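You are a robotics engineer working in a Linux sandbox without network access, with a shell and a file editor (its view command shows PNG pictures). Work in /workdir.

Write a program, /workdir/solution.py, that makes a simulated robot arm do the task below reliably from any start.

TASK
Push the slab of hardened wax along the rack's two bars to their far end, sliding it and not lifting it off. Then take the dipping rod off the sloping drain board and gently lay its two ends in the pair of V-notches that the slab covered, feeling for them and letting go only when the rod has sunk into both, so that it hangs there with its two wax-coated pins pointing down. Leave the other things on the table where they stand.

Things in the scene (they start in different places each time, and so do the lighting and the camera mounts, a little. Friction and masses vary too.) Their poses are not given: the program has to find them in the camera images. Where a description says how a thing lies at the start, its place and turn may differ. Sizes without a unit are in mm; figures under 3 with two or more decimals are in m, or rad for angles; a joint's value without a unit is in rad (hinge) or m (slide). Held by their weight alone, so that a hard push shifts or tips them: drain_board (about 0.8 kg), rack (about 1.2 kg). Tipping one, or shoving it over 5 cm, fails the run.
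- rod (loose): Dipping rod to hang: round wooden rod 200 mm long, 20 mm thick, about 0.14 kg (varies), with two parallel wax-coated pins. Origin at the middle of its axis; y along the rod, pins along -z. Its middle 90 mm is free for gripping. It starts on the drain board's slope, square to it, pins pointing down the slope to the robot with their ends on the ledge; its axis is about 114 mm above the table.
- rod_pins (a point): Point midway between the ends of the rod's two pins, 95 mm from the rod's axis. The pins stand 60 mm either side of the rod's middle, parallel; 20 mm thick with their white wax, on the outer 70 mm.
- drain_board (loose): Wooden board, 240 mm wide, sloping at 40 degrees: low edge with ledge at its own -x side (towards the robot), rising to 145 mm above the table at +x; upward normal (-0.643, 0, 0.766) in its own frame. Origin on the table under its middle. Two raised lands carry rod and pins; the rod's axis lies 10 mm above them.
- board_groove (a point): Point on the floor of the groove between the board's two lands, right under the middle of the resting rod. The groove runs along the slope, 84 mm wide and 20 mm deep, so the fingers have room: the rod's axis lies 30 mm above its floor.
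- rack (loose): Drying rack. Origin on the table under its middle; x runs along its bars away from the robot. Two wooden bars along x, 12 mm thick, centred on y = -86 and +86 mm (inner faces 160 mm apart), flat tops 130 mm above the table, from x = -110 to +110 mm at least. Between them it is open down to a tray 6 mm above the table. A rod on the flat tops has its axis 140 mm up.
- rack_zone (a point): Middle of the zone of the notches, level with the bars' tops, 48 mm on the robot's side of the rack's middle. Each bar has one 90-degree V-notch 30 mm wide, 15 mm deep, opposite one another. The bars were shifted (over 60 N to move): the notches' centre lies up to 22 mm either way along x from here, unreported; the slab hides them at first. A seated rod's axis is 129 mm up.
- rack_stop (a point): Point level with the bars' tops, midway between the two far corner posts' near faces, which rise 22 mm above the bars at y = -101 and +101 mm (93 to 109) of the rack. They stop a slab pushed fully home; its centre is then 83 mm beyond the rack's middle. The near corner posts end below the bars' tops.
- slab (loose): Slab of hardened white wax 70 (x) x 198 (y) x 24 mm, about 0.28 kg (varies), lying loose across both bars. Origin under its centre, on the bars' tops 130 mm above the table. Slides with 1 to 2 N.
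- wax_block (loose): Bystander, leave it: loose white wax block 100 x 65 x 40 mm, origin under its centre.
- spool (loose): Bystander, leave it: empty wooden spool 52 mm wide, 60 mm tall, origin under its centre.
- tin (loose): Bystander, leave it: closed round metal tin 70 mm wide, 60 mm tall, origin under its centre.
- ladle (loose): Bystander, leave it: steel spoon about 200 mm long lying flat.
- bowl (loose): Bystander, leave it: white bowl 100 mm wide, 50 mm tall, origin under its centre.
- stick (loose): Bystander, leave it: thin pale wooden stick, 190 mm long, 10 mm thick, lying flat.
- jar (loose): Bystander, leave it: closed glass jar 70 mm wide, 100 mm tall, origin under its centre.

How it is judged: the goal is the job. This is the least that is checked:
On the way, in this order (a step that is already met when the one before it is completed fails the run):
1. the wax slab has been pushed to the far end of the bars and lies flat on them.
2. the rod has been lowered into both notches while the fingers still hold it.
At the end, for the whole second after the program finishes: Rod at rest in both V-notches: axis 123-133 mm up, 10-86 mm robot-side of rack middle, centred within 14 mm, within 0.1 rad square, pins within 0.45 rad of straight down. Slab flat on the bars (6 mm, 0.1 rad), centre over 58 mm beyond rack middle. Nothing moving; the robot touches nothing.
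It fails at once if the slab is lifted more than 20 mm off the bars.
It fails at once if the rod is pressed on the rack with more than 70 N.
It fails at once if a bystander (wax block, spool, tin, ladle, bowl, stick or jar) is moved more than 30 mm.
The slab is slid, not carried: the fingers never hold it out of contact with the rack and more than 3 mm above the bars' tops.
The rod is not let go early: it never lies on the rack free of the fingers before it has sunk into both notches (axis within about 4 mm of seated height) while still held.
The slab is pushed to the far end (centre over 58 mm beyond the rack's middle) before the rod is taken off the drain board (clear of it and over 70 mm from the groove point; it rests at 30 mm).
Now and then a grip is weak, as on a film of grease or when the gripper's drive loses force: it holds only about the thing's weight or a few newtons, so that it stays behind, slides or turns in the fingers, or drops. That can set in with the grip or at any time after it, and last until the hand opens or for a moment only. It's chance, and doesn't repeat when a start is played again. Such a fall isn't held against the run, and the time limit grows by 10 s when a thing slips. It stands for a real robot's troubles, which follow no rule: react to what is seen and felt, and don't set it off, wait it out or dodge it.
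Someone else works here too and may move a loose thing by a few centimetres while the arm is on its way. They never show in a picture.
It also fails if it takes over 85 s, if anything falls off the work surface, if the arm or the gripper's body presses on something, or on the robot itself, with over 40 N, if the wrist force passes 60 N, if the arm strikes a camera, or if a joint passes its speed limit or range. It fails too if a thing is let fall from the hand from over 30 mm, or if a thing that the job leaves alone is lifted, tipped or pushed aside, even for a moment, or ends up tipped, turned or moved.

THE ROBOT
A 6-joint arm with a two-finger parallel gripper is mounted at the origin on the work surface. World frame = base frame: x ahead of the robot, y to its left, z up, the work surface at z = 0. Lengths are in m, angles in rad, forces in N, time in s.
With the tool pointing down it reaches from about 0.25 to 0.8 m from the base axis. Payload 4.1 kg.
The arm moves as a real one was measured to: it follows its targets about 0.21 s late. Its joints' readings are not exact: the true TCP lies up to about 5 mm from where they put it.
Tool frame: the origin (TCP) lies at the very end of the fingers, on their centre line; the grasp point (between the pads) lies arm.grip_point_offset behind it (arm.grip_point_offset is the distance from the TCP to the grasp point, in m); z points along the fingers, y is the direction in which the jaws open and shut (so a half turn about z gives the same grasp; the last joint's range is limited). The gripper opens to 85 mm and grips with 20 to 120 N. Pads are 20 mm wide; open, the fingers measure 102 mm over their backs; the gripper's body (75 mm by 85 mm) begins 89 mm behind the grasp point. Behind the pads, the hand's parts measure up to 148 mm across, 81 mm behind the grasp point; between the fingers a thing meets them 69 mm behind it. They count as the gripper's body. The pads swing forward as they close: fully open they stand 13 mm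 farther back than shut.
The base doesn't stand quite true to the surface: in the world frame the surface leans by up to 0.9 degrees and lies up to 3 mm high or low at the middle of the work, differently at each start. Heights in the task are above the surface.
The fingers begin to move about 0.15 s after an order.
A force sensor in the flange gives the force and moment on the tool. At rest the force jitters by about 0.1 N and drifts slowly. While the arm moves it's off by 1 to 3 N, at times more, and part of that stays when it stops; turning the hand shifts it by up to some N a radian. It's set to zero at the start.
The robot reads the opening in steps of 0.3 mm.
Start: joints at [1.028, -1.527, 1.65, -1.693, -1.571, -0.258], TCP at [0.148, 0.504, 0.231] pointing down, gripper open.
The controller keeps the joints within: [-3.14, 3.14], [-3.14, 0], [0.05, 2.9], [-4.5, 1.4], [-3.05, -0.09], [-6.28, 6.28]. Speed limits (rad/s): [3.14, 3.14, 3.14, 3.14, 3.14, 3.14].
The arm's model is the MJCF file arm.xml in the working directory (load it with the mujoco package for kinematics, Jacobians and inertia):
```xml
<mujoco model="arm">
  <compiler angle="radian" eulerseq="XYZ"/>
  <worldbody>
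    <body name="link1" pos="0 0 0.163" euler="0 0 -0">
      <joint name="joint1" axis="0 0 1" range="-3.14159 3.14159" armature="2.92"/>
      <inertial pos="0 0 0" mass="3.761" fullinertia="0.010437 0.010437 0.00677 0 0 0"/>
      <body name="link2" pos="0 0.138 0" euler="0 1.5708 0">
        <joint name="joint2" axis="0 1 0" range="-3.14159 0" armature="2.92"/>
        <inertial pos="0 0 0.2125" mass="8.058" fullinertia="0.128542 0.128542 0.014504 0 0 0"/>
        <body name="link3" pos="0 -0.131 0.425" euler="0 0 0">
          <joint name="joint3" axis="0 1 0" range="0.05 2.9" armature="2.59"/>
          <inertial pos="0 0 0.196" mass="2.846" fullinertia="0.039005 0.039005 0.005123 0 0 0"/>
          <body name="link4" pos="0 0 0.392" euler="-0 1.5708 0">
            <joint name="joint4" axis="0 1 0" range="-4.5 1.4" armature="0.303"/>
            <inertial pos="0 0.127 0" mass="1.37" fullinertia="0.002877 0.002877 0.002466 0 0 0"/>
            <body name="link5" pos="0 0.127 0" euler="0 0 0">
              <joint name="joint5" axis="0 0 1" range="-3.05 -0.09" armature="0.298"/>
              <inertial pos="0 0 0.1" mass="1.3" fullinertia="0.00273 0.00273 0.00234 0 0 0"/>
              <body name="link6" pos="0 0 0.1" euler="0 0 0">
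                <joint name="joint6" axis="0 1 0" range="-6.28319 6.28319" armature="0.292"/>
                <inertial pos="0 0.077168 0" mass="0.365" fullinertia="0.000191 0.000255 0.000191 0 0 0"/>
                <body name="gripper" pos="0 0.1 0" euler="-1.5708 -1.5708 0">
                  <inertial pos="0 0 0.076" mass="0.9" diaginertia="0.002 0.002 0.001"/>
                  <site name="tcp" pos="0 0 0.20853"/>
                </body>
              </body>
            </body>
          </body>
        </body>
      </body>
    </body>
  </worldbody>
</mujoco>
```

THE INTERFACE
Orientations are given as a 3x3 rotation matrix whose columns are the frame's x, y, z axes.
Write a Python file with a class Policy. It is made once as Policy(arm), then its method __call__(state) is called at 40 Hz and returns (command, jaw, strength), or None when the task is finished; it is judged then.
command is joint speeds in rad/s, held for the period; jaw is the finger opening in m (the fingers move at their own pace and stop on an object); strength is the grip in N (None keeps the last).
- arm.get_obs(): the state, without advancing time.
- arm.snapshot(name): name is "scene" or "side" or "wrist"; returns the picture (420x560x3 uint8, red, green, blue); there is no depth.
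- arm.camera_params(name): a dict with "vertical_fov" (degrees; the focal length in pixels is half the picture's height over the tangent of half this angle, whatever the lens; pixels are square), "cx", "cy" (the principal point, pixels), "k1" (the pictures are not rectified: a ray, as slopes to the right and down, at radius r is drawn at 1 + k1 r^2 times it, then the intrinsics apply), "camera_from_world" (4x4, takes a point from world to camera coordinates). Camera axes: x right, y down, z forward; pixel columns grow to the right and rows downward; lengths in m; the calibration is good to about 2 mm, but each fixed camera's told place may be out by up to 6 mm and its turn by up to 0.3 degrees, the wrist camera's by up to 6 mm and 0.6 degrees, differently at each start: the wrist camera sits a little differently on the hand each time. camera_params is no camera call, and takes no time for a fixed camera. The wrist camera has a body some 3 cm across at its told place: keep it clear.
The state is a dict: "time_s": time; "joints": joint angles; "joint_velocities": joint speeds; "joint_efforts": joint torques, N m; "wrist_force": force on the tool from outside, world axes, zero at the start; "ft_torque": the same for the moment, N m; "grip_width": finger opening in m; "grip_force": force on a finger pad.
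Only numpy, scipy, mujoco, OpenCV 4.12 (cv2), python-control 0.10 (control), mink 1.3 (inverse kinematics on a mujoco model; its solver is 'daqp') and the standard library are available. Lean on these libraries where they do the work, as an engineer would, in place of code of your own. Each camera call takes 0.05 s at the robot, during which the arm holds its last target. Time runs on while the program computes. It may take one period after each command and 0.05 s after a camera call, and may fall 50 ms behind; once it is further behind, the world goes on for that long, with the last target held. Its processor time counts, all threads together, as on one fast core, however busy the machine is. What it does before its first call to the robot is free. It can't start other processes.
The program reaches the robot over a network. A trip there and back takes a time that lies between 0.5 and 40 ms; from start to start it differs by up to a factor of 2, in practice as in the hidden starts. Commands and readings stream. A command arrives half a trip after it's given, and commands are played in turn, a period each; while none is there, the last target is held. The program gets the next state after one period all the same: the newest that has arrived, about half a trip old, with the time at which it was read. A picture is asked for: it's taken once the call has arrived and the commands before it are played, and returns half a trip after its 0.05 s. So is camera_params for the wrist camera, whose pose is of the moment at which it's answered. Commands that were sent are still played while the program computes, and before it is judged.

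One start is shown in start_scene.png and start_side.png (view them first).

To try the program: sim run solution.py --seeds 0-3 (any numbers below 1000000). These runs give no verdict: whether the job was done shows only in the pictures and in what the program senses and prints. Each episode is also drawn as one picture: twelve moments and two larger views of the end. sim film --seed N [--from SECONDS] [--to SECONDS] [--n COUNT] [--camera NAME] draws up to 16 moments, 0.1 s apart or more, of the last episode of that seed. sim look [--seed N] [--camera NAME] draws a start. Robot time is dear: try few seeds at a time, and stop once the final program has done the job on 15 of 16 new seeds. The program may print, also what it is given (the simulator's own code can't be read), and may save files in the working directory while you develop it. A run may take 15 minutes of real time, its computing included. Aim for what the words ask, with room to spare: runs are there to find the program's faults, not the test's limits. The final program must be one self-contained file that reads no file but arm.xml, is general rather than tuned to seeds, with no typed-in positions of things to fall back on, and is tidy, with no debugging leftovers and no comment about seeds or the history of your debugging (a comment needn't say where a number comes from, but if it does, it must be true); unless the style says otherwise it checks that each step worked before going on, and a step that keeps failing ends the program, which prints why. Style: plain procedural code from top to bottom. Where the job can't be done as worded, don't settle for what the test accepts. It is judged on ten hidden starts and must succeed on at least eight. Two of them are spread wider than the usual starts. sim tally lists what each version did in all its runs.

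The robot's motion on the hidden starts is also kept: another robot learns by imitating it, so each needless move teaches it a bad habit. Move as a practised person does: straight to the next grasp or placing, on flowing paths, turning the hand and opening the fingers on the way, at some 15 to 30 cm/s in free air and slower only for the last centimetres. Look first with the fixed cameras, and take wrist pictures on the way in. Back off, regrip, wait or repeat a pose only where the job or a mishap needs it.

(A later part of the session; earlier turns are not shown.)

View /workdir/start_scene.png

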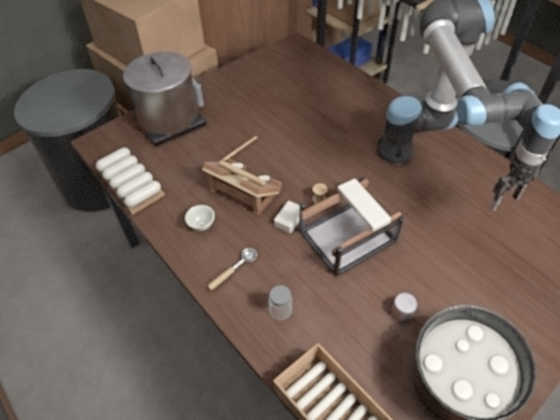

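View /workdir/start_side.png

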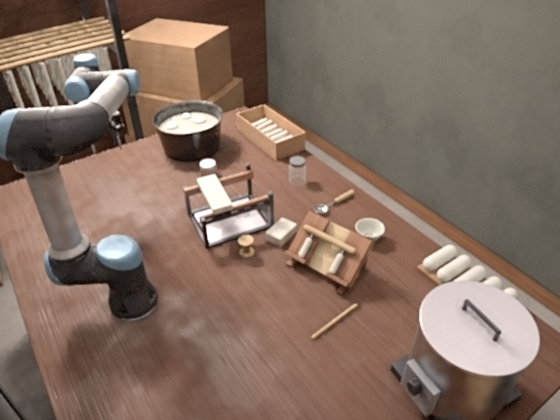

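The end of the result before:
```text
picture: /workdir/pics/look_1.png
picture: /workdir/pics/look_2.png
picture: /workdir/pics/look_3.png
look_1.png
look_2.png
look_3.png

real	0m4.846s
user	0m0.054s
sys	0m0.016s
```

```bash
cd /workdir; mkdir -p data; cat > probe.py <<'E'
import numpy as np, pickle, time, os
class Policy:
    def __init__(s, arm): s.arm=arm
    def __call__(s, st):
        a=s.arm
        d={n:(a.snapshot(n),a.camera_params(n)) for n in ('scene','side','wrist')}
        d['st']=st
        n=f'data/start_{time.time():.3f}.pkl'
        pickle.dump(d,open(n,'wb'))
        print(n,a.grip_point_offset,a.get_obs()['time_s'],[x for x in dir(a) if x[0]!='_'])
        return None
E
time sim run probe.py --seeds 0-15; python -c "
import pickle,glob,numpy as np
np.set_printoptions(precision=4,suppress=True)
for f in sorted(glob.glob('data/start*'))[:2]:
  d=pickle.load(open(f,'rb'));print(d['st'])
  for n in ('scene','side','wrist'): print(n,d[n][1],np.linalg.inv(d[n][1]['camera_from_world']))"
```

```text
seed 0: ran (1.47 s)
  peaks (forces smoothed over 0.04 s; joint_speed as a share of its limit): {'wrist_N': 0.02, 'joint_speed': 0.0}
  printed:
    data/start_1799215933.321.pkl 0.0188 0.175 ['IKError', 'camera_params', 'get_obs', 'grip_point_offset', 'snapshot']
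seed 1: ran (1.47 s)
  peaks (forces smoothed over 0.04 s; joint_speed as a share of its limit): {'wrist_N': 0.03, 'joint_speed': 0.0}
  printed:
    data/start_1799215931.935.pkl 0.0188 0.175 ['IKError', 'camera_params', 'get_obs', 'grip_point_offset', 'snapshot']
seed 2: ran (1.47 s)
  peaks (forces smoothed over 0.04 s; joint_speed as a share of its limit): {'wrist_N': 0.03, 'joint_speed': 0.0}
  printed:
    data/start_1799215932.958.pkl 0.0188 0.1667 ['IKError', 'camera_params', 'get_obs', 'grip_point_offset', 'snapshot']
seed 3: ran (1.47 s)
  peaks (forces smoothed over 0.04 s; joint_speed as a share of its limit): {'wrist_N': 0.02, 'joint_speed': 0.0}
  printed:
    data/start_1799215933.035.pkl 0.0188 0.1667 ['IKError', 'camera_params', 'get_obs', 'grip_point_offset', 'snapshot']
seed 4: ran (1.47 s)
  peaks (forces smoothed over 0.04 s; joint_speed as a share of its limit): {'wrist_N': 0.02, 'joint_speed': 0.0}
  printed:
    data/start_1799215940.493.pkl 0.0188 0.1667 ['IKError', 'camera_params', 'get_obs', 'grip_point_offset', 'snapshot']
seed 5: ran (1.47 s)
  peaks (forces smoothed over 0.04 s; joint_speed as a share of its limit): {'wrist_N': 0.02, 'joint_speed': 0.0}
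  printed:
    data/start_1799215941.745.pkl 0.0188 0.1667 ['IKError', 'camera_params', 'get_obs', 'grip_point_offset', 'snapshot']
seed 6: ran (1.47 s)
  peaks (forces smoothed over 0.04 s; joint_speed as a share of its limit): {'wrist_N': 0.03, 'joint_speed': 0.0}
  printed:
    data/start_1799215942.556.pkl 0.0188 0.1667 ['IKError', 'camera_params', 'get_obs', 'grip_point_offset', 'snapshot']
seed 7: ran (1.47 s)
  peaks (forces smoothed over 0.04 s; joint_speed as a share of its limit): {'wrist_N': 0.02, 'joint_speed': 0.0}
  printed:
    data/start_1799215942.581.pkl 0.0188 0.1667 ['IKError', 'camera_params', 'get_obs', 'grip_point_offset', 'snapshot']
seed 8: ran (1.47 s)
  peaks (forces smoothed over 0.04 s; joint_speed as a share of its limit): {'wrist_N': 0.02, 'joint_speed': 0.0}
  printed:
    data/start_1799215948.688.pkl 0.0188 0.1667 ['IKError', 'camera_params', 'get_obs', 'grip_point_offset', 'snapshot']
seed 9: ran (1.47 s)
  peaks (forces smoothed over 0.04 s; joint_speed as a share of its limit): {'wrist_N': 0.02, 'joint_speed': 0.0}
  printed:
    data/start_1799215950.850.pkl 0.0188 0.1667 ['IKError', 'camera_params', 'get_obs', 'grip_point_offset', 'snapshot']
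seed 10: ran (1.47 s)
  peaks (forces smoothed over 0.04 s; joint_speed as a share of its limit): {'wrist_N': 0.02, 'joint_speed': 0.0}
  printed:
    data/start_1799215951.348.pkl 0.0188 0.1667 ['IKError', 'camera_params', 'get_obs', 'grip_point_offset', 'snapshot']
seed 11: ran (1.47 s)
  peaks (forces smoothed over 0.04 s; joint_speed as a share of its limit): {'wrist_N': 0.02, 'joint_speed': 0.0}
  printed:
    data/start_1799215951.317.pkl 0.0188 0.1667 ['IKError', 'camera_params', 'get_obs', 'grip_point_offset', 'snapshot']
seed 12: ran (1.47 s)
  peaks (forces smoothed over 0.04 s; joint_speed as a share of its limit): {'wrist_N': 0.03, 'joint_speed': 0.0}
  printed:
    data/start_1799215957.837.pkl 0.0188 0.1667 ['IKError', 'camera_params', 'get_obs', 'grip_point_offset', 'snapshot']
seed 13: ran (1.47 s)
  peaks (forces smoothed over 0.04 s; joint_speed as a share of its limit): {'wrist_N': 0.03, 'joint_speed': 0.0}
  printed:
    data/start_1799215960.542.pkl 0.0188 0.1667 ['IKError', 'camera_params', 'get_obs', 'grip_point_offset', 'snapshot']
seed 14: ran (1.47 s)
  peaks (forces smoothed over 0.04 s; joint_speed as a share of its limit): {'wrist_N': 0.02, 'joint_speed': 0.0}
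  printed:
    data/start_1799215960.772.pkl 0.0188 0.1667 ['IKError', 'camera_params', 'get_obs', 'grip_point_offset', 'snapshot']
seed 15: ran (1.47 s)
  peaks (forces smoothed over 0.04 s; joint_speed as a share of its limit): {'wrist_N': 0.02, 'joint_speed': 0.0}
  printed:
    data/start_1799215960.751.pkl 0.0188 0.1667 ['IKError', 'camera_params', 'get_obs', 'grip_point_offset', 'snapshot']
16 run
{'time_s': 0.0, 'joints': array([ 1.0279, -1.5271,  1.6496, -1.6932, -1.5708, -0.2581]), 'joint_velocities': array([-0.0004,  0.0004, -0.0018, -0.0002,  0.0018,  0.0011]), 'joint_efforts': array([ -0.3672, -24.4681, -22.998 ,  -2.5422,  -0.0043,   0.0124]), 'wrist_force': array([0., 0., 0.]), 'ft_torque': array([0.0066, 0.0044, 0.0025]), 'grip_force': 0.0, 'grip_width': 0.085428}
scene {'vertical_fov': 48.83431182737452, 'cx': 280.40370826850307, 'cy': 207.40915494395134, 'k1': -0.11469188419937844, 'camera_from_world': array([[-0.7608,  0.6489,  0.0142,  0.4284],
       [ 0.4996,  0.5995, -0.6253, -0.2406],
       [-0.4143, -0.4686, -0.7803,  1.8403],
       [ 0.    ,  0.    ,  0.    ,  1.    ]])} [[-0.7608  0.4996 -0.4143  1.2085]
 [ 0.6489  0.5995 -0.4686  0.7285]
 [ 0.0142 -0.6253 -0.7803  1.2794]
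 [ 0.      0.      0.      1.    ]]
side {'vertical_fov': 47.86723006019865, 'cx': 282.32829981588503, 'cy': 212.00950174920905, 'k1': -0.09466872903653323, 'camera_from_world': array([[ 0.8083, -0.5879, -0.0312, -0.4718],
       [-0.387 , -0.4907, -0.7806,  0.3004],
       [ 0.4436,  0.6431, -0.6242,  1.4457],
       [ 0.    ,  0.    ,  0.    ,  1.    ]])} [[ 0.8083 -0.387   0.4436 -0.1437]
 [-0.5879 -0.4907  0.6431 -1.0597]
 [-0.0312 -0.7806 -0.6242  1.1222]
 [ 0.      0.      0.      1.    ]]
wrist {'vertical_fov': 58.27141686705245, 'cx': 279.8934426352963, 'cy': 203.67554265815724, 'k1': -0.016647989203655022, 'camera_from_world': array([[ 0.9596, -0.2815,  0.0004, -0.0156],
       [-0.2724, -0.9283,  0.2531,  0.4752],
       [-0.0709, -0.243 , -0.9674,  0.5591],
       [ 0.    ,  0.    ,  0.    ,  1.    ]])} [[ 0.9596 -0.2724 -0.0709  0.184 ]
 [-0.2815 -0.9283 -0.243   0.5726]
 [ 0.0004  0.2531 -0.9674  0.4206]
 [ 0.      0.      0.      1.    ]]
{'time_s': 0.0, 'joints': array([ 1.0279, -1.5271,  1.6496, -1.6932, -1.5708, -0.2581]), 'joint_velocities': array([-0.0005, -0.0006,  0.0008,  0.0005,  0.0009, -0.0013]), 'joint_efforts': array([  0.0934, -25.1912, -22.9347,  -2.515 ,  -0.0054,  -0.0096]), 'wrist_force': array([0., 0., 0.]), 'ft_torque': array([-0.0001,  0.001 ,  0.0007]), 'grip_force': 0.0, 'grip_width': 0.085428}
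scene {'vertical_fov': 48.83431182737452, 'cx': 280.40370826850307, 'cy': 207.40915494395134, 'k1': -0.11469188419937844, 'camera_from_world': array([[-0.7634,  0.6458, -0.0105,  0.4554],
       [ 0.5123,  0.5955, -0.6188, -0.2417],
       [-0.3934, -0.4778, -0.7855,  1.866 ],
       [ 0.    ,  0.    ,  0.    ,  1.    ]])} [[-0.7634  0.5123 -0.3934  1.2055]
 [ 0.6458  0.5955 -0.4778  0.7413]
 [-0.0105 -0.6188 -0.7855  1.3209]
 [ 0.      0.      0.      1.    ]]
side {'vertical_fov': 47.86723006019865, 'cx': 282.32829981588503, 'cy': 212.00950174920905, 'k1': -0.09466872903653323, 'camera_from_world': array([[ 0.812 , -0.5836,  0.0058, -0.4966],
       [-0.3565, -0.5037, -0.7869,  0.285 ],
       [ 0.4621,  0.6369, -0.6171,  1.4479],
       [ 0.    ,  0.    ,  0.    ,  1.    ]])} [[ 0.812  -0.3565  0.4621 -0.1643]
 [-0.5836 -0.5037  0.6369 -1.0684]
 [ 0.0058 -0.7869 -0.6171  1.1206]
 [ 0.      0.      0.      1.    ]]
wrist {'vertical_fov': 58.27141686705245, 'cx': 279.8934426352963, 'cy': 203.67554265815724, 'k1': -0.016647989203655022, 'camera_from_world': array([[ 0.9596, -0.2815,  0.0004, -0.0156],
       [-0.2724, -0.9283,  0.2531,  0.4752],
       [-0.0709, -0.243 , -0.9674,  0.5591],
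       [ 0.    ,  0.    ,  0.    ,  1.    ]])} [[ 0.9596 -0.2724 -0.0709  0.184 ]
 [-0.2815 -0.9283 -0.243   0.5726]
 [ 0.0004  0.2531 -0.9674  0.4206]
 [ 0.      0.      0.      1.    ]]

real	0m36.671s
user	0m0.046s
sys	0m0.008s
```

```bash
cd /workdir; i=0; for t in 33.321 31.935 32.958 33.035 40.493 41.745 42.556 42.581 48.688 50.850 51.348 51.317 57.837 60.542 60.772 60.751; do mv data/start_17992159$t.pkl data/s$i.pkl; i=$((i+1)); done; ls data pics
python -c "
import pickle,cv2,numpy as np
D=[pickle.load(open(f'data/s{i}.pkl','rb')) for i in range(16)]
for n,(y,x) in (('scene',(90,130)),('side',(100,100))):
  T=[cv2.resize(d[n][0][y:y+270,x:x+360,::-1],None,fx=1.35,fy=1.35) for d in D]
  cv2.imwrite(f'z_{n}.png',np.vstack([np.hstack(T[4*r:4*r+4]) for r in range(4)]))
cv2.imwrite('z.png',np.hstack([d['wrist'][0][...,::-1] for d in D[:2]]))
"
```

View /workdir/z_scene.png

View /workdir/z_side.png

View /workdir/z.png

```text
data:
s0.pkl
s1.pkl
s10.pkl
s11.pkl
s12.pkl
s13.pkl
s14.pkl
s15.pkl
s2.pkl
s3.pkl
s4.pkl
s5.pkl
s6.pkl
s7.pkl
s8.pkl
s9.pkl

pics:
look_1.png
look_2.png
look_3.png
```

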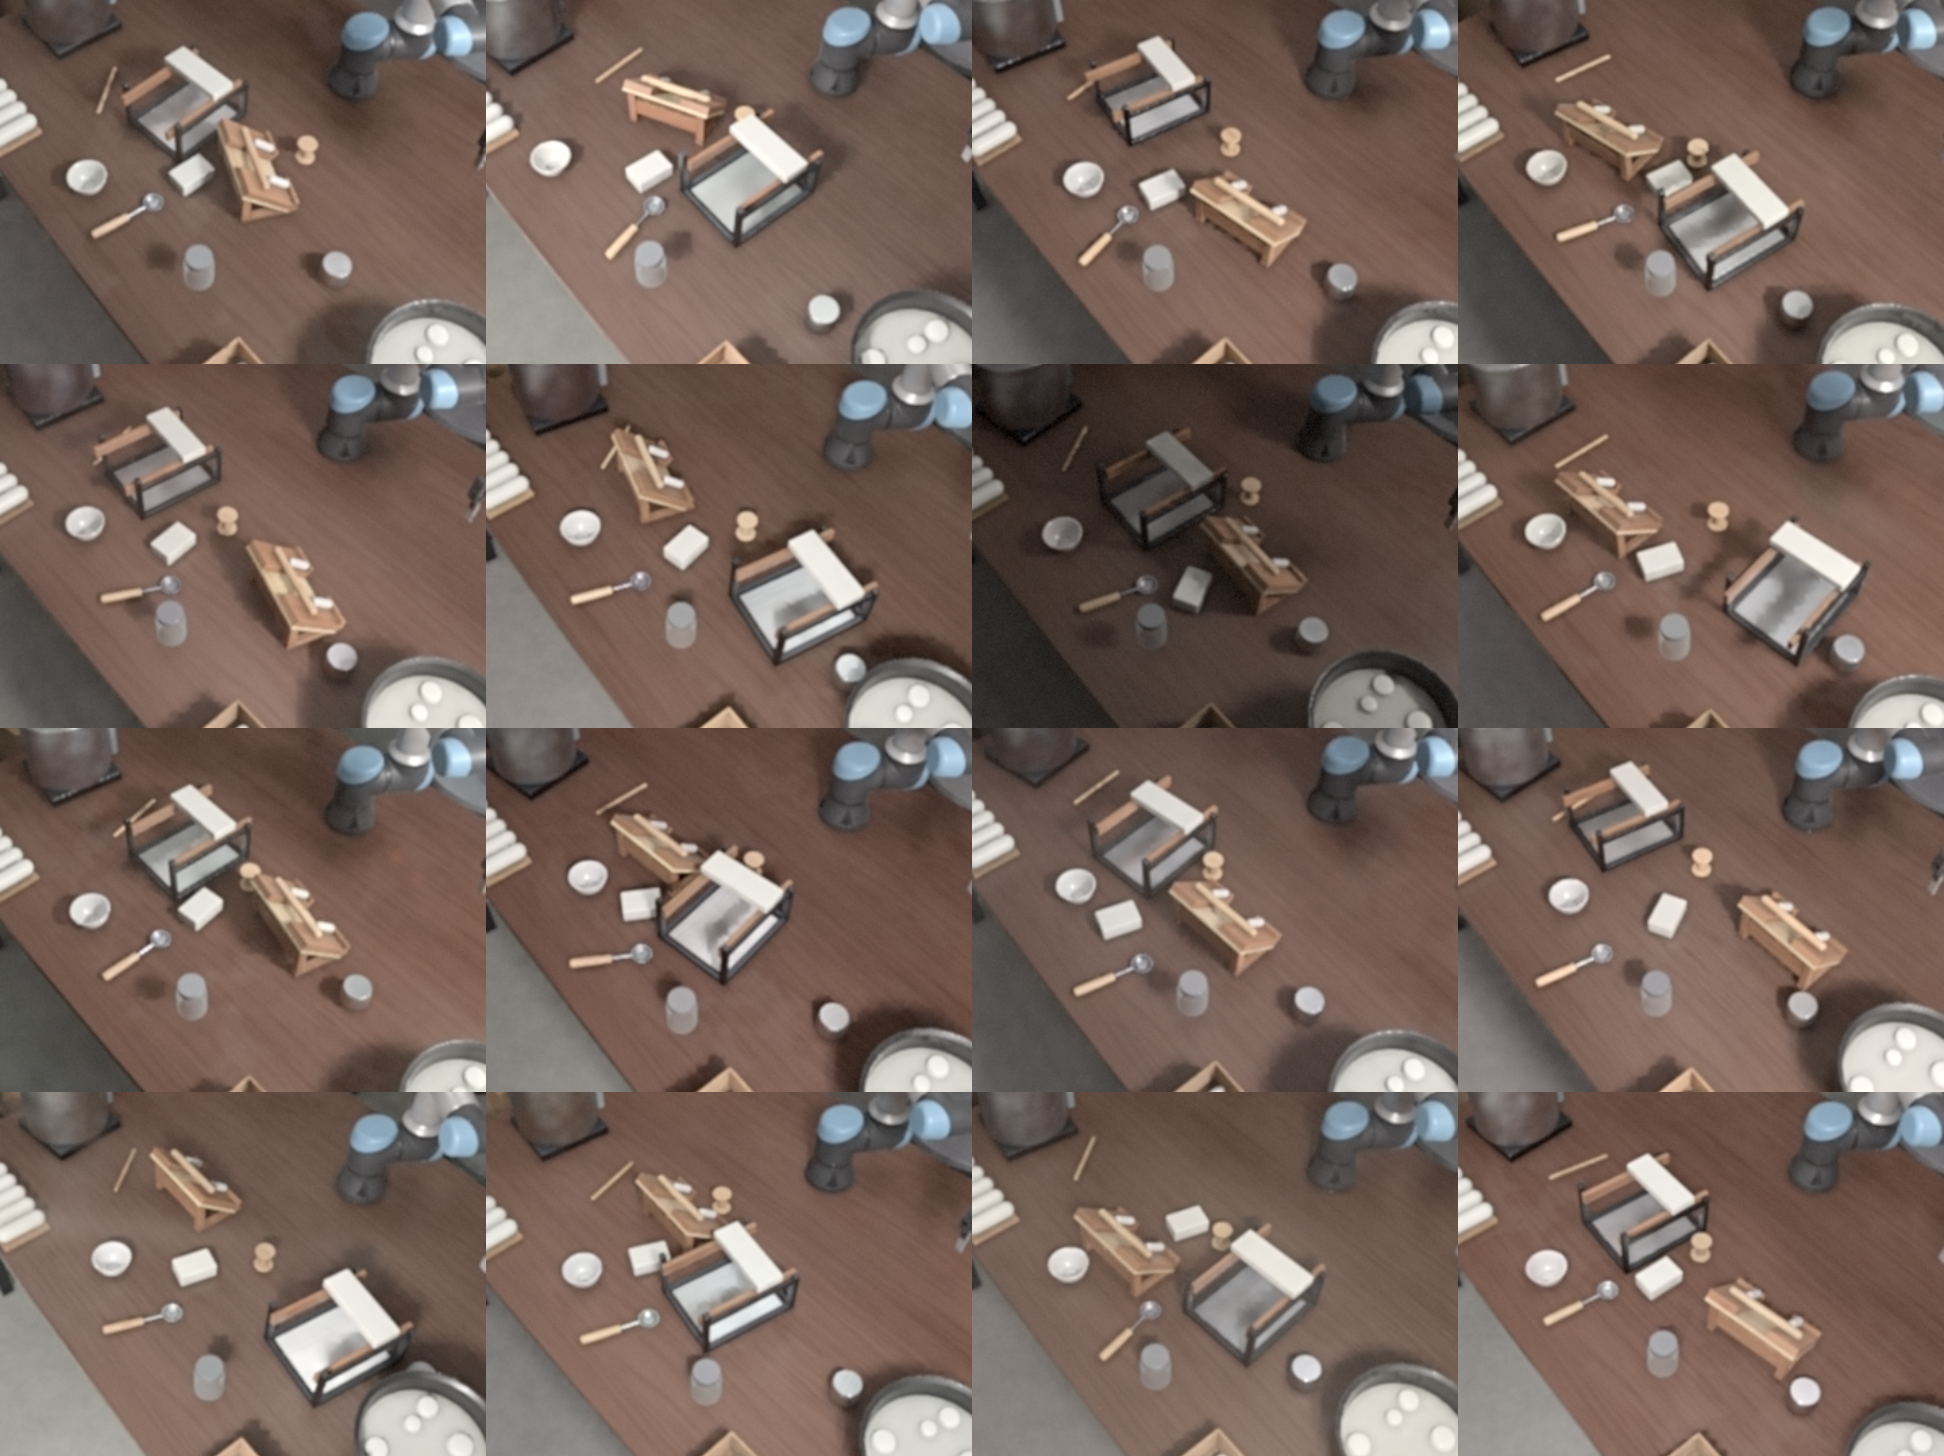

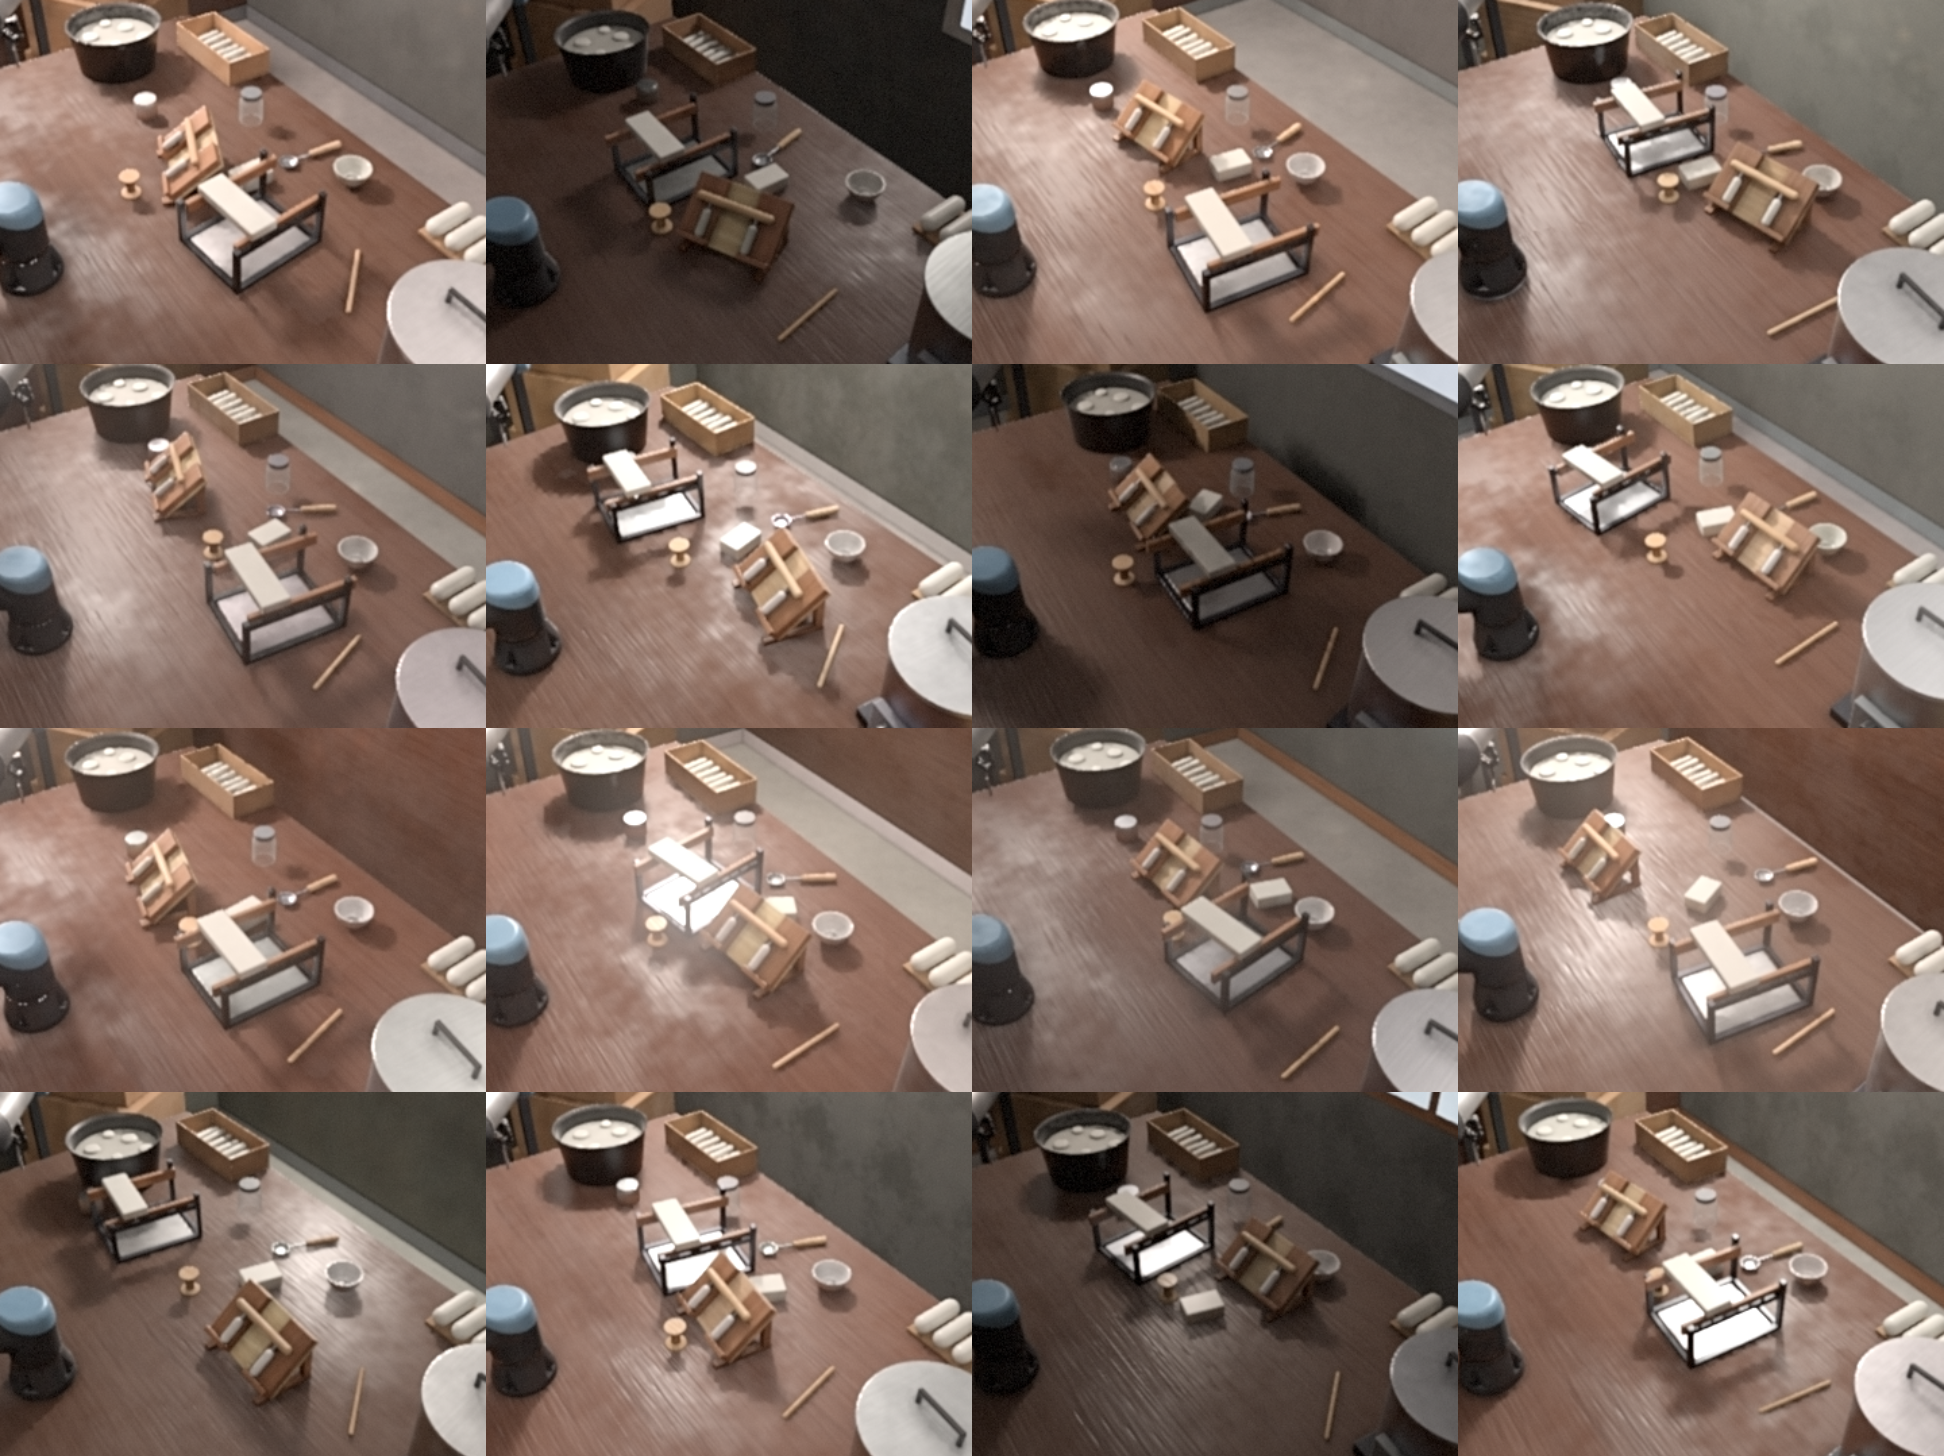

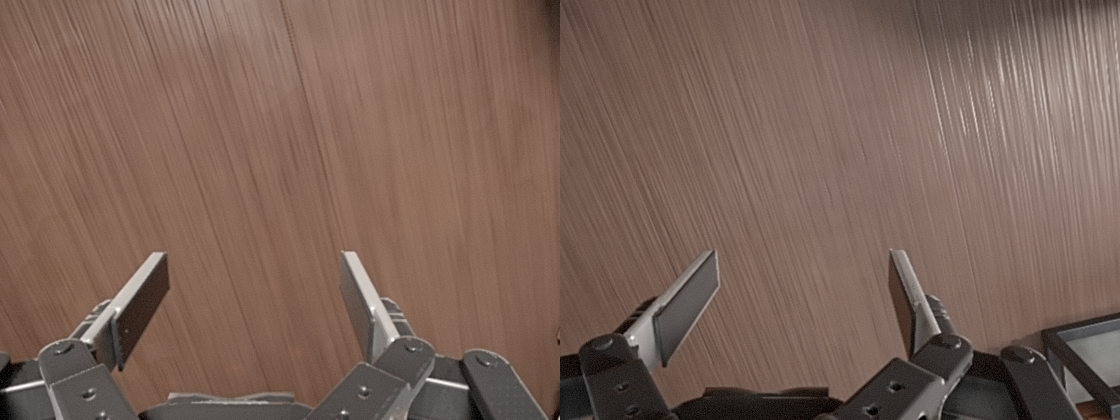

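```bash
cd /workdir; cat > dev.py <<'E'
import pickle,cv2,numpy as np,mujoco
np.set_printoptions(precision=4,suppress=True,linewidth=160)
def load(i): return pickle.load(open(f'data/s{i}.pkl','rb'))
def proj(c,P):
    T=c['camera_from_world'];q=P@T[:3,:3].T+T[:3,3];s=q[...,:2]/q[...,2:]
    f=210/np.tan(np.radians(c['vertical_fov'])/2)
    return s*(1+c['k1']*(s**2).sum(-1,keepdims=True))*f+[c['cx'],c['cy']]
def rect(im,c,o,u,v,nu,nv):
    P=np.array(o)+np.arange(nu)[None,:,None]*np.array(u)+np.arange(nv)[:,None,None]*np.array(v)
    return cv2.remap(im,proj(c,P).astype('f4'),None,cv2.INTER_CUBIC)
def sheet(T,n,name='z.png'):
    T=list(T)
    while len(T)%n: T.append(T[0]*0)
    cv2.imwrite(name,np.vstack([np.hstack(T[i:i+n]) for i in range(0,len(T),n)])[...,::-1])
E
python -c "
from dev import *
T=[]
for i in range(16):
  d=load(i);im=rect(*d['scene'],(.9,.5,.14),(0,-.002,0),(-.002,0,0),500,350)
  for k in range(0,500,50): cv2.line(im,(k,0),(k,350),(0,255,0) if k!=250 else (255,0,0),1);cv2.line(im,(0,k),(500,k),(0,255,0) if k!=200 else (255,0,0),1)
  T.append(im)
sheet(T,4)
m=mujoco.MjModel.from_xml_path('arm.xml');D=mujoco.MjData(m)
for i in range(2):
  d=load(i);D.qpos[:]=d['st']['joints'];mujoco.mj_forward(m,D);X=np.eye(4);X[:3,:3]=D.site_xmat[0].reshape(3,3);X[:3,3]=D.site_xpos[0];print(X,np.linalg.inv(d['wrist'][1]['camera_from_world']@X))
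sheet([cv2.resize(load(i)['wrist'][0][220:400,60:460],None,fx=1.25,fy=1.25) for i in range(16)],4,'z2.png')
"
```

View /workdir/z.png

View /workdir/z2.png

```text
[[ 0.281   0.9597 -0.0001  0.1475]
 [ 0.9597 -0.281  -0.0001  0.5038]
 [-0.0001 -0.     -1.      0.2311]
 [ 0.      0.      0.      1.    ]] [[-0.0006 -0.9675 -0.253   0.0762]
 [ 1.     -0.0006  0.0003  0.0157]
 [-0.0004 -0.253   0.9675 -0.1895]
 [ 0.      0.      0.      1.    ]]
[[ 0.281   0.9597 -0.0001  0.1475]
 [ 0.9597 -0.281  -0.0001  0.5038]
 [-0.0001 -0.     -1.      0.2311]
 [ 0.      0.      0.      1.    ]] [[-0.0006 -0.9675 -0.253   0.0762]
 [ 1.     -0.0006  0.0003  0.0157]
 [-0.0004 -0.253   0.9675 -0.1895]
 [ 0.      0.      0.      1.    ]]
```

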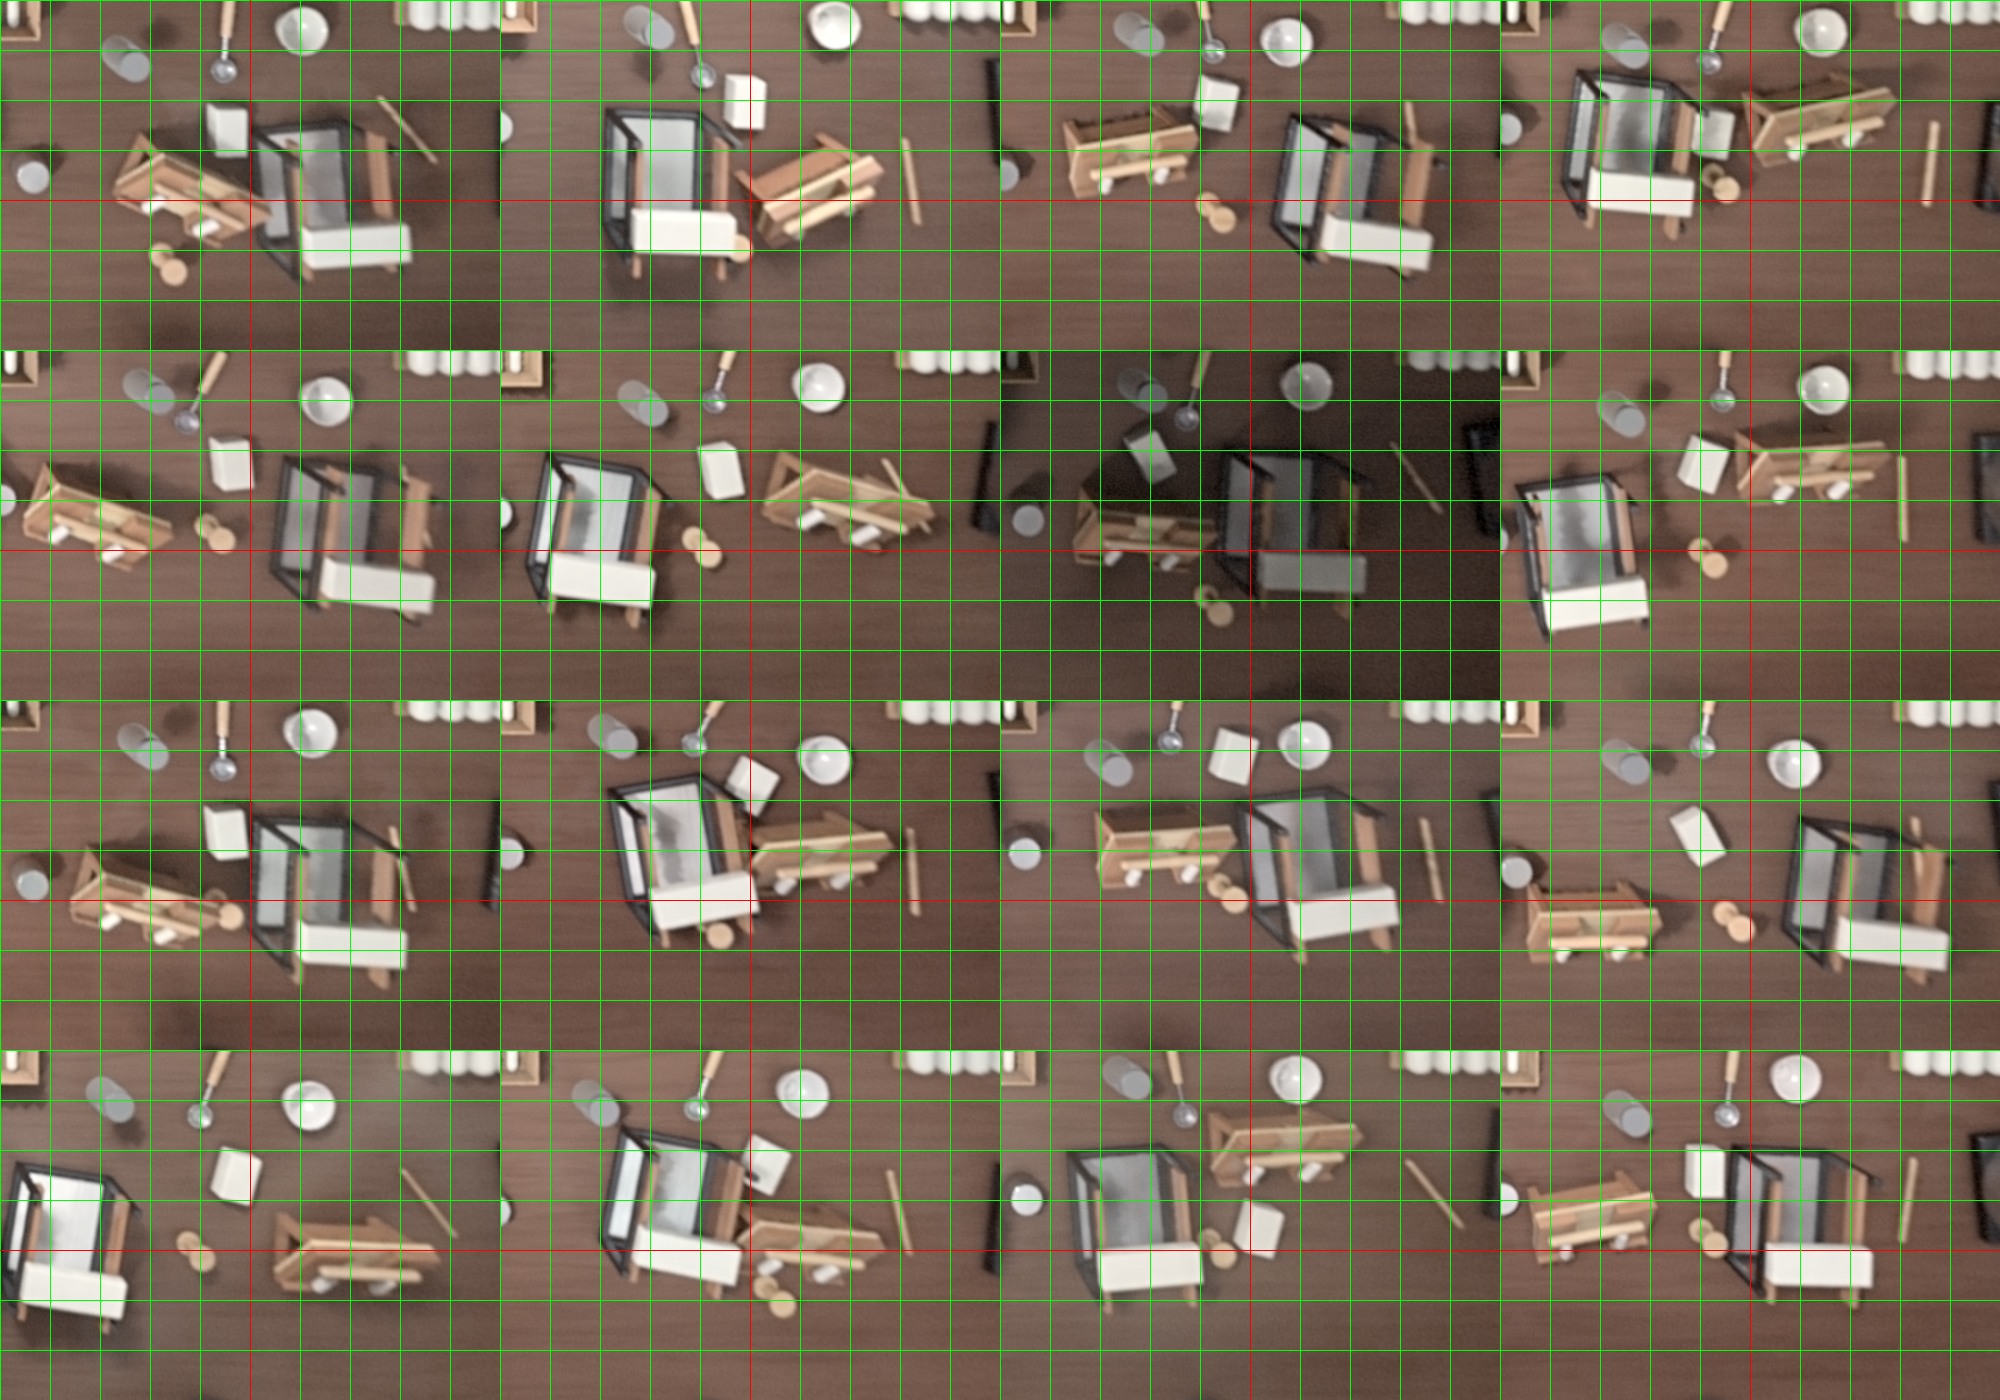

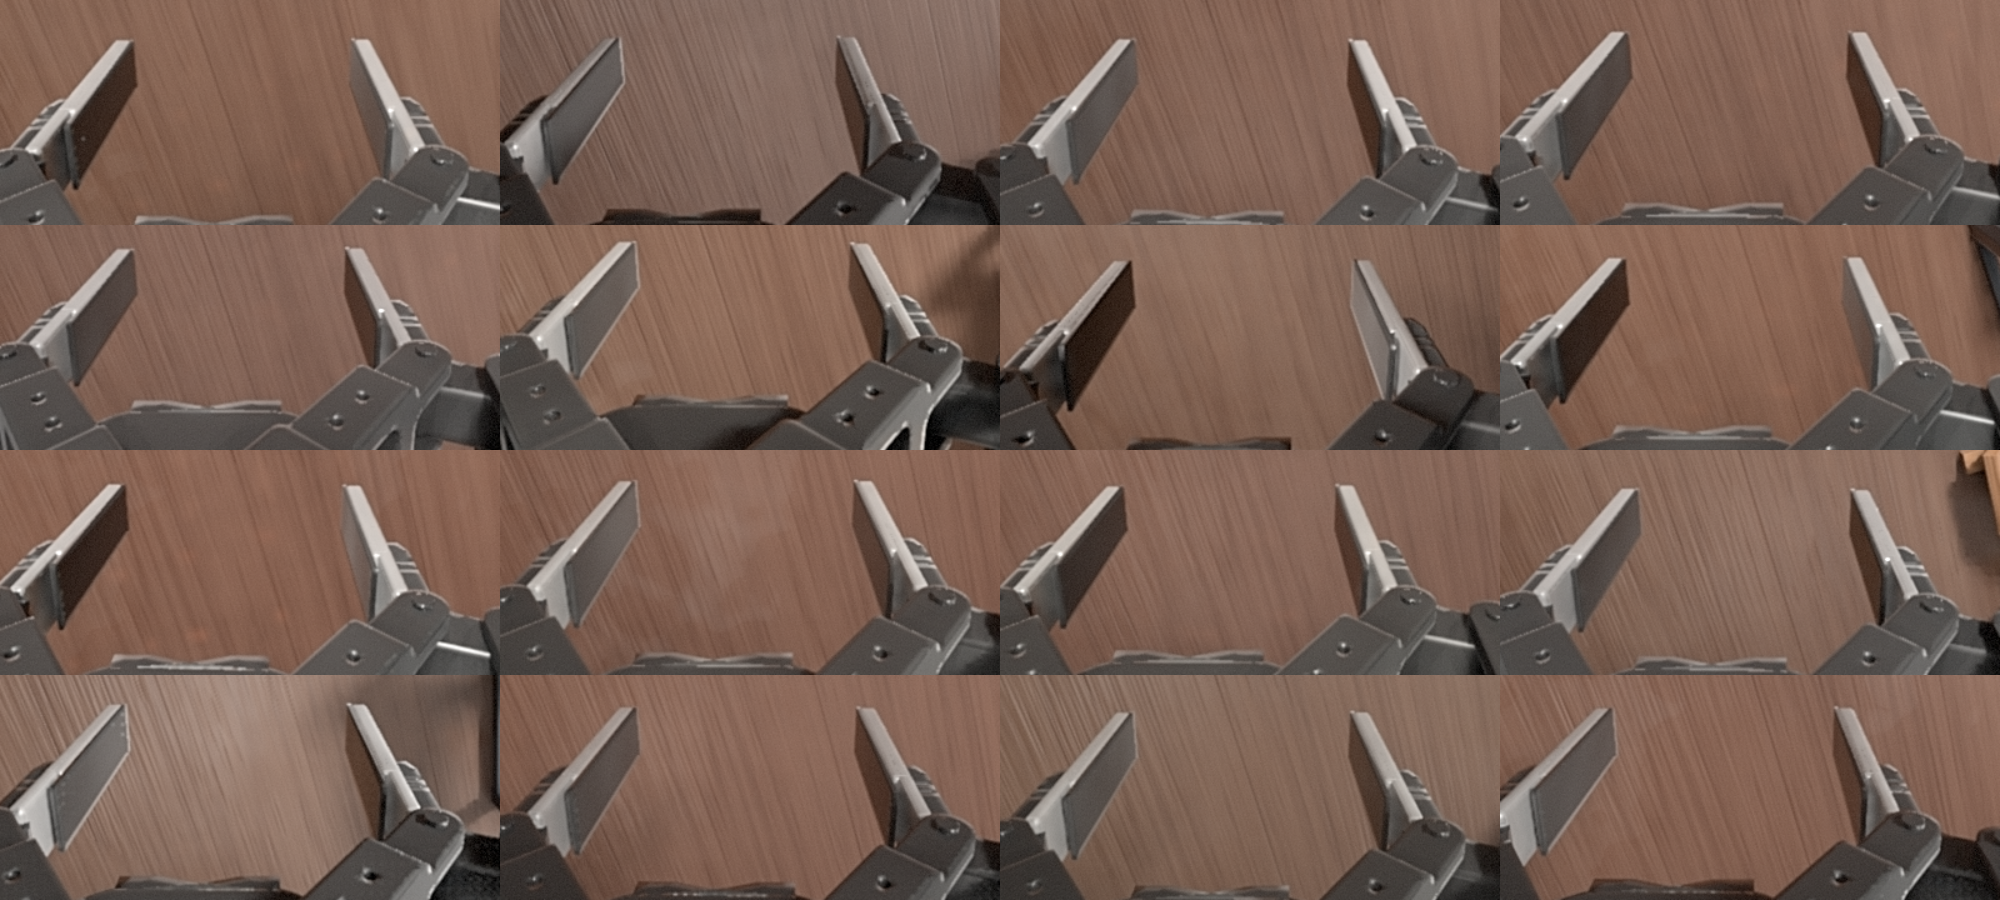

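```bash
cd /workdir; cat > kin.py <<'E'
from dev import *
from scipy.spatial.transform import Rotation as Ro
m=mujoco.MjModel.from_xml_path('arm.xml');D=mujoco.MjData(m)
def fk(q):
    D.qpos[:]=q;mujoco.mj_kinematics(m,D);mujoco.mj_comPos(m,D);return D.site_xpos[0].copy(),D.site_xmat[0].reshape(3,3).copy()
def ik(p,R,q):
    q=np.array(q,float);J=np.zeros((6,6))
    for i in range(100):
        p0,R0=fk(q);e=np.r_[p-p0,cv2.Rodrigues(R@R0.T)[0].ravel()]
        if abs(e).max()<1e-5:return q
        mujoco.mj_jacSite(m,D,J[:3],J[3:],0);dq=J.T@np.linalg.solve(J@J.T+1e-5*np.eye(6),e);q+=dq/max(1,abs(dq).max()/.2)
    return q*np.nan
def tool(yaw,t,s=1):
    return Ro.from_euler('ZY',[yaw,-t]).as_matrix()@np.array([[0,s,0],[s,0,0],[0,0,-1.]])
caps=[(0,(0,0,0),(0,0,.18),.065),(2,(0,-.1,0),(0,.02,0),.06),(2,(0,0,0),(0,0,.4),.05),(3,(0,0,.01),(0,0,.39),.04),(4,(0,-.02,0),(0,.12,0),.04),(5,(0,0,-.02),(0,0,.1),.04),(5,(0,-.02,.1),(0,.06,.1),.04),(7,(0,0,-.02),(0,0,.08),.045)]
def clear(q):
    fk(q);S=[(D.xpos[b]+np.linspace(a,c,20)@D.xmat[b].reshape(3,3).T,r) for b,a,c,r in caps]
    f=lambda i,j:np.linalg.norm(S[i][0][:,None]-S[j][0],axis=2).min()-S[i][1]-S[j][1]
    return min((round(f(i,j),3),i,j) for i,j in [(i,j) for i in (0,1,2) for j in (4,5,6,7)]+[(0,3),(1,3)]),round(min(S[j][0][:,2].min()-S[j][1] for j in (3,4,5,6)),3)
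if __name__=='__main__':
  for x,y,yaw in [(.38,-.15,0),(.38,-.2,-.2),(.38,-.2,.2),(.42,-.13,0),(.38,.15,0),(.42,.13,0),(.42,.13,.2),(.42,.13,-.2),(.38,.3,.2),(.5,.1,.2)]:
    q=np.array([np.arctan2(y,x)-.3,-1.6,2,-2,-1.57,-1.5]);print(x,y,yaw)
    for t in range(0,75,5):
        R=tool(yaw,np.radians(t));q=ik(np.array([x,y,.129])+.012*R[:,2],R,q)
        if np.isnan(q[0]):print('  X',t);break
        if t>=40 and t%10==0:print('  ',t,q.round(2),*clear(q)[0],clear(q)[1])
E
python kin.py
```

```text
0.38 -0.15 0
   40 [-1.26 -2.18  2.66 -2.3  -0.91 -2.74] 0.073 2 5 0.27
   50 [-1.45 -2.3   2.76 -2.17 -0.71 -2.96] 0.038 0 3 0.241
   60 [-1.65 -2.42  2.82 -1.84 -0.53 -3.29] 0.013 0 3 0.207
   70 [-1.81 -2.43  2.84 -1.4  -0.42 -3.76] 0.007 0 3 0.17
0.38 -0.2 -0.2
   40 [-1.26 -2.07  2.66 -2.55 -0.98 -2.51] 0.071 2 5 0.27
   50 [-1.43 -2.14  2.79 -2.61 -0.76 -2.64] 0.024 2 5 0.235
   60 [-1.61 -2.19  2.91 -2.56 -0.55 -2.83] -0.02 0 4 0.205
   70 [-1.77 -2.3   2.99 -2.24 -0.35 -3.15] -0.05 0 4 0.17
0.38 -0.2 0.2
   40 [-1.34 -1.96  2.5  -2.14 -0.87 -3.1 ] 0.126 2 5 0.27
   50 [-1.48 -1.96  2.57 -2.05 -0.7  -3.31] 0.105 2 5 0.241
   60 [-1.59 -1.93  2.61 -1.89 -0.56 -3.57] 0.093 2 5 0.207
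   70 [-1.68 -1.83  2.62 -1.67 -0.46 -3.89] 0.092 2 5 0.17
0.42 -0.13 0
   40 [-1.05 -2.02  2.64 -2.59 -0.98 -2.5 ] 0.078 2 5 0.27
   50 [-1.21 -2.05  2.77 -2.7  -0.77 -2.61] 0.031 2 5 0.233
   60 [-1.37 -2.03  2.9  -2.78 -0.56 -2.76] -0.015 2 5 0.198
   70 [-1.52 -1.91  3.   -2.82 -0.35 -2.98] -0.055 2 5 0.17
0.38 0.15 0
   40 [ 0.08 -1.98  2.71 -3.   -1.62 -1.51] 0.056 2 5 0.239
   50 [ 0.1  -1.83  2.83 -3.45 -1.65 -1.51] 0.011 1 5 0.188
   60 [ 0.12 -1.41  2.92 -4.13 -1.68 -1.51] -0.019 1 5 0.134
   70 [ 0.14 -0.8   2.93 -4.92 -1.71 -1.52] -0.067 2 6 0.078
0.42 0.13 0
   40 [-0.02 -1.87  2.66 -3.05 -1.56 -1.58] 0.074 2 5 0.239
   50 [-0.02 -1.74  2.78 -3.49 -1.55 -1.58] 0.03 1 5 0.188
   60 [-0.02 -1.39  2.88 -4.1  -1.55 -1.58] 0.0 1 5 0.133
   70 [-0.03 -0.88  2.89 -4.8  -1.54 -1.58] -0.045 2 6 0.078
0.42 0.13 0.2
   40 [-0.19 -1.95  2.69 -2.97 -1.33 -1.87] 0.063 2 5 0.243
   50 [-0.27 -1.86  2.83 -3.36 -1.22 -1.88] 0.01 1 5 0.192
   60 [-0.37 -1.47  2.97 -4.04 -1.09 -1.88] -0.037 1 5 0.138
   70 [-0.48 -0.5   3.02 -5.22 -0.94 -1.84] -0.084 2 5 0.082
0.42 0.13 -0.2
   40 [ 0.14 -1.8   2.6  -3.05 -1.79 -1.31] 0.093 2 5 0.242
   50 [ 0.19 -1.65  2.7  -3.46 -1.87 -1.31] 0.062 1 5 0.191
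   60 [ 0.25 -1.37  2.76 -3.97 -1.96 -1.33] 0.044 1 5 0.136
   70 [ 0.3  -1.02  2.76 -4.49 -2.04 -1.39] 0.023 2 6 0.08
0.38 0.3 0.2
   40 [ 0.51 -1.67  2.51 -3.09 -1.77 -1.33] 0.124 2 5 0.241
   50 [ 0.55 -1.54  2.61 -3.48 -1.84 -1.34] 0.096 2 5 0.19
   60 [ 0.6  -1.32  2.67 -3.93 -1.91 -1.36] 0.083 1 5 0.136
   70 [ 0.63 -1.04  2.67 -4.39 -1.98 -1.41] 0.057 2 6 0.079
0.5 0.1 0.2
   40 [-0.24 -1.7   2.53 -3.05 -1.3  -1.91] 0.118 2 5 0.244
   50 [-0.3  -1.6   2.66 -3.43 -1.2  -1.91] 0.078 2 5 0.193
   60 [-0.36 -1.37  2.75 -3.92 -1.09 -1.88] 0.048 1 5 0.138
   70 [-0.42 -1.01  2.78 -4.49 -0.99 -1.81] 0.019 2 6 0.081
```

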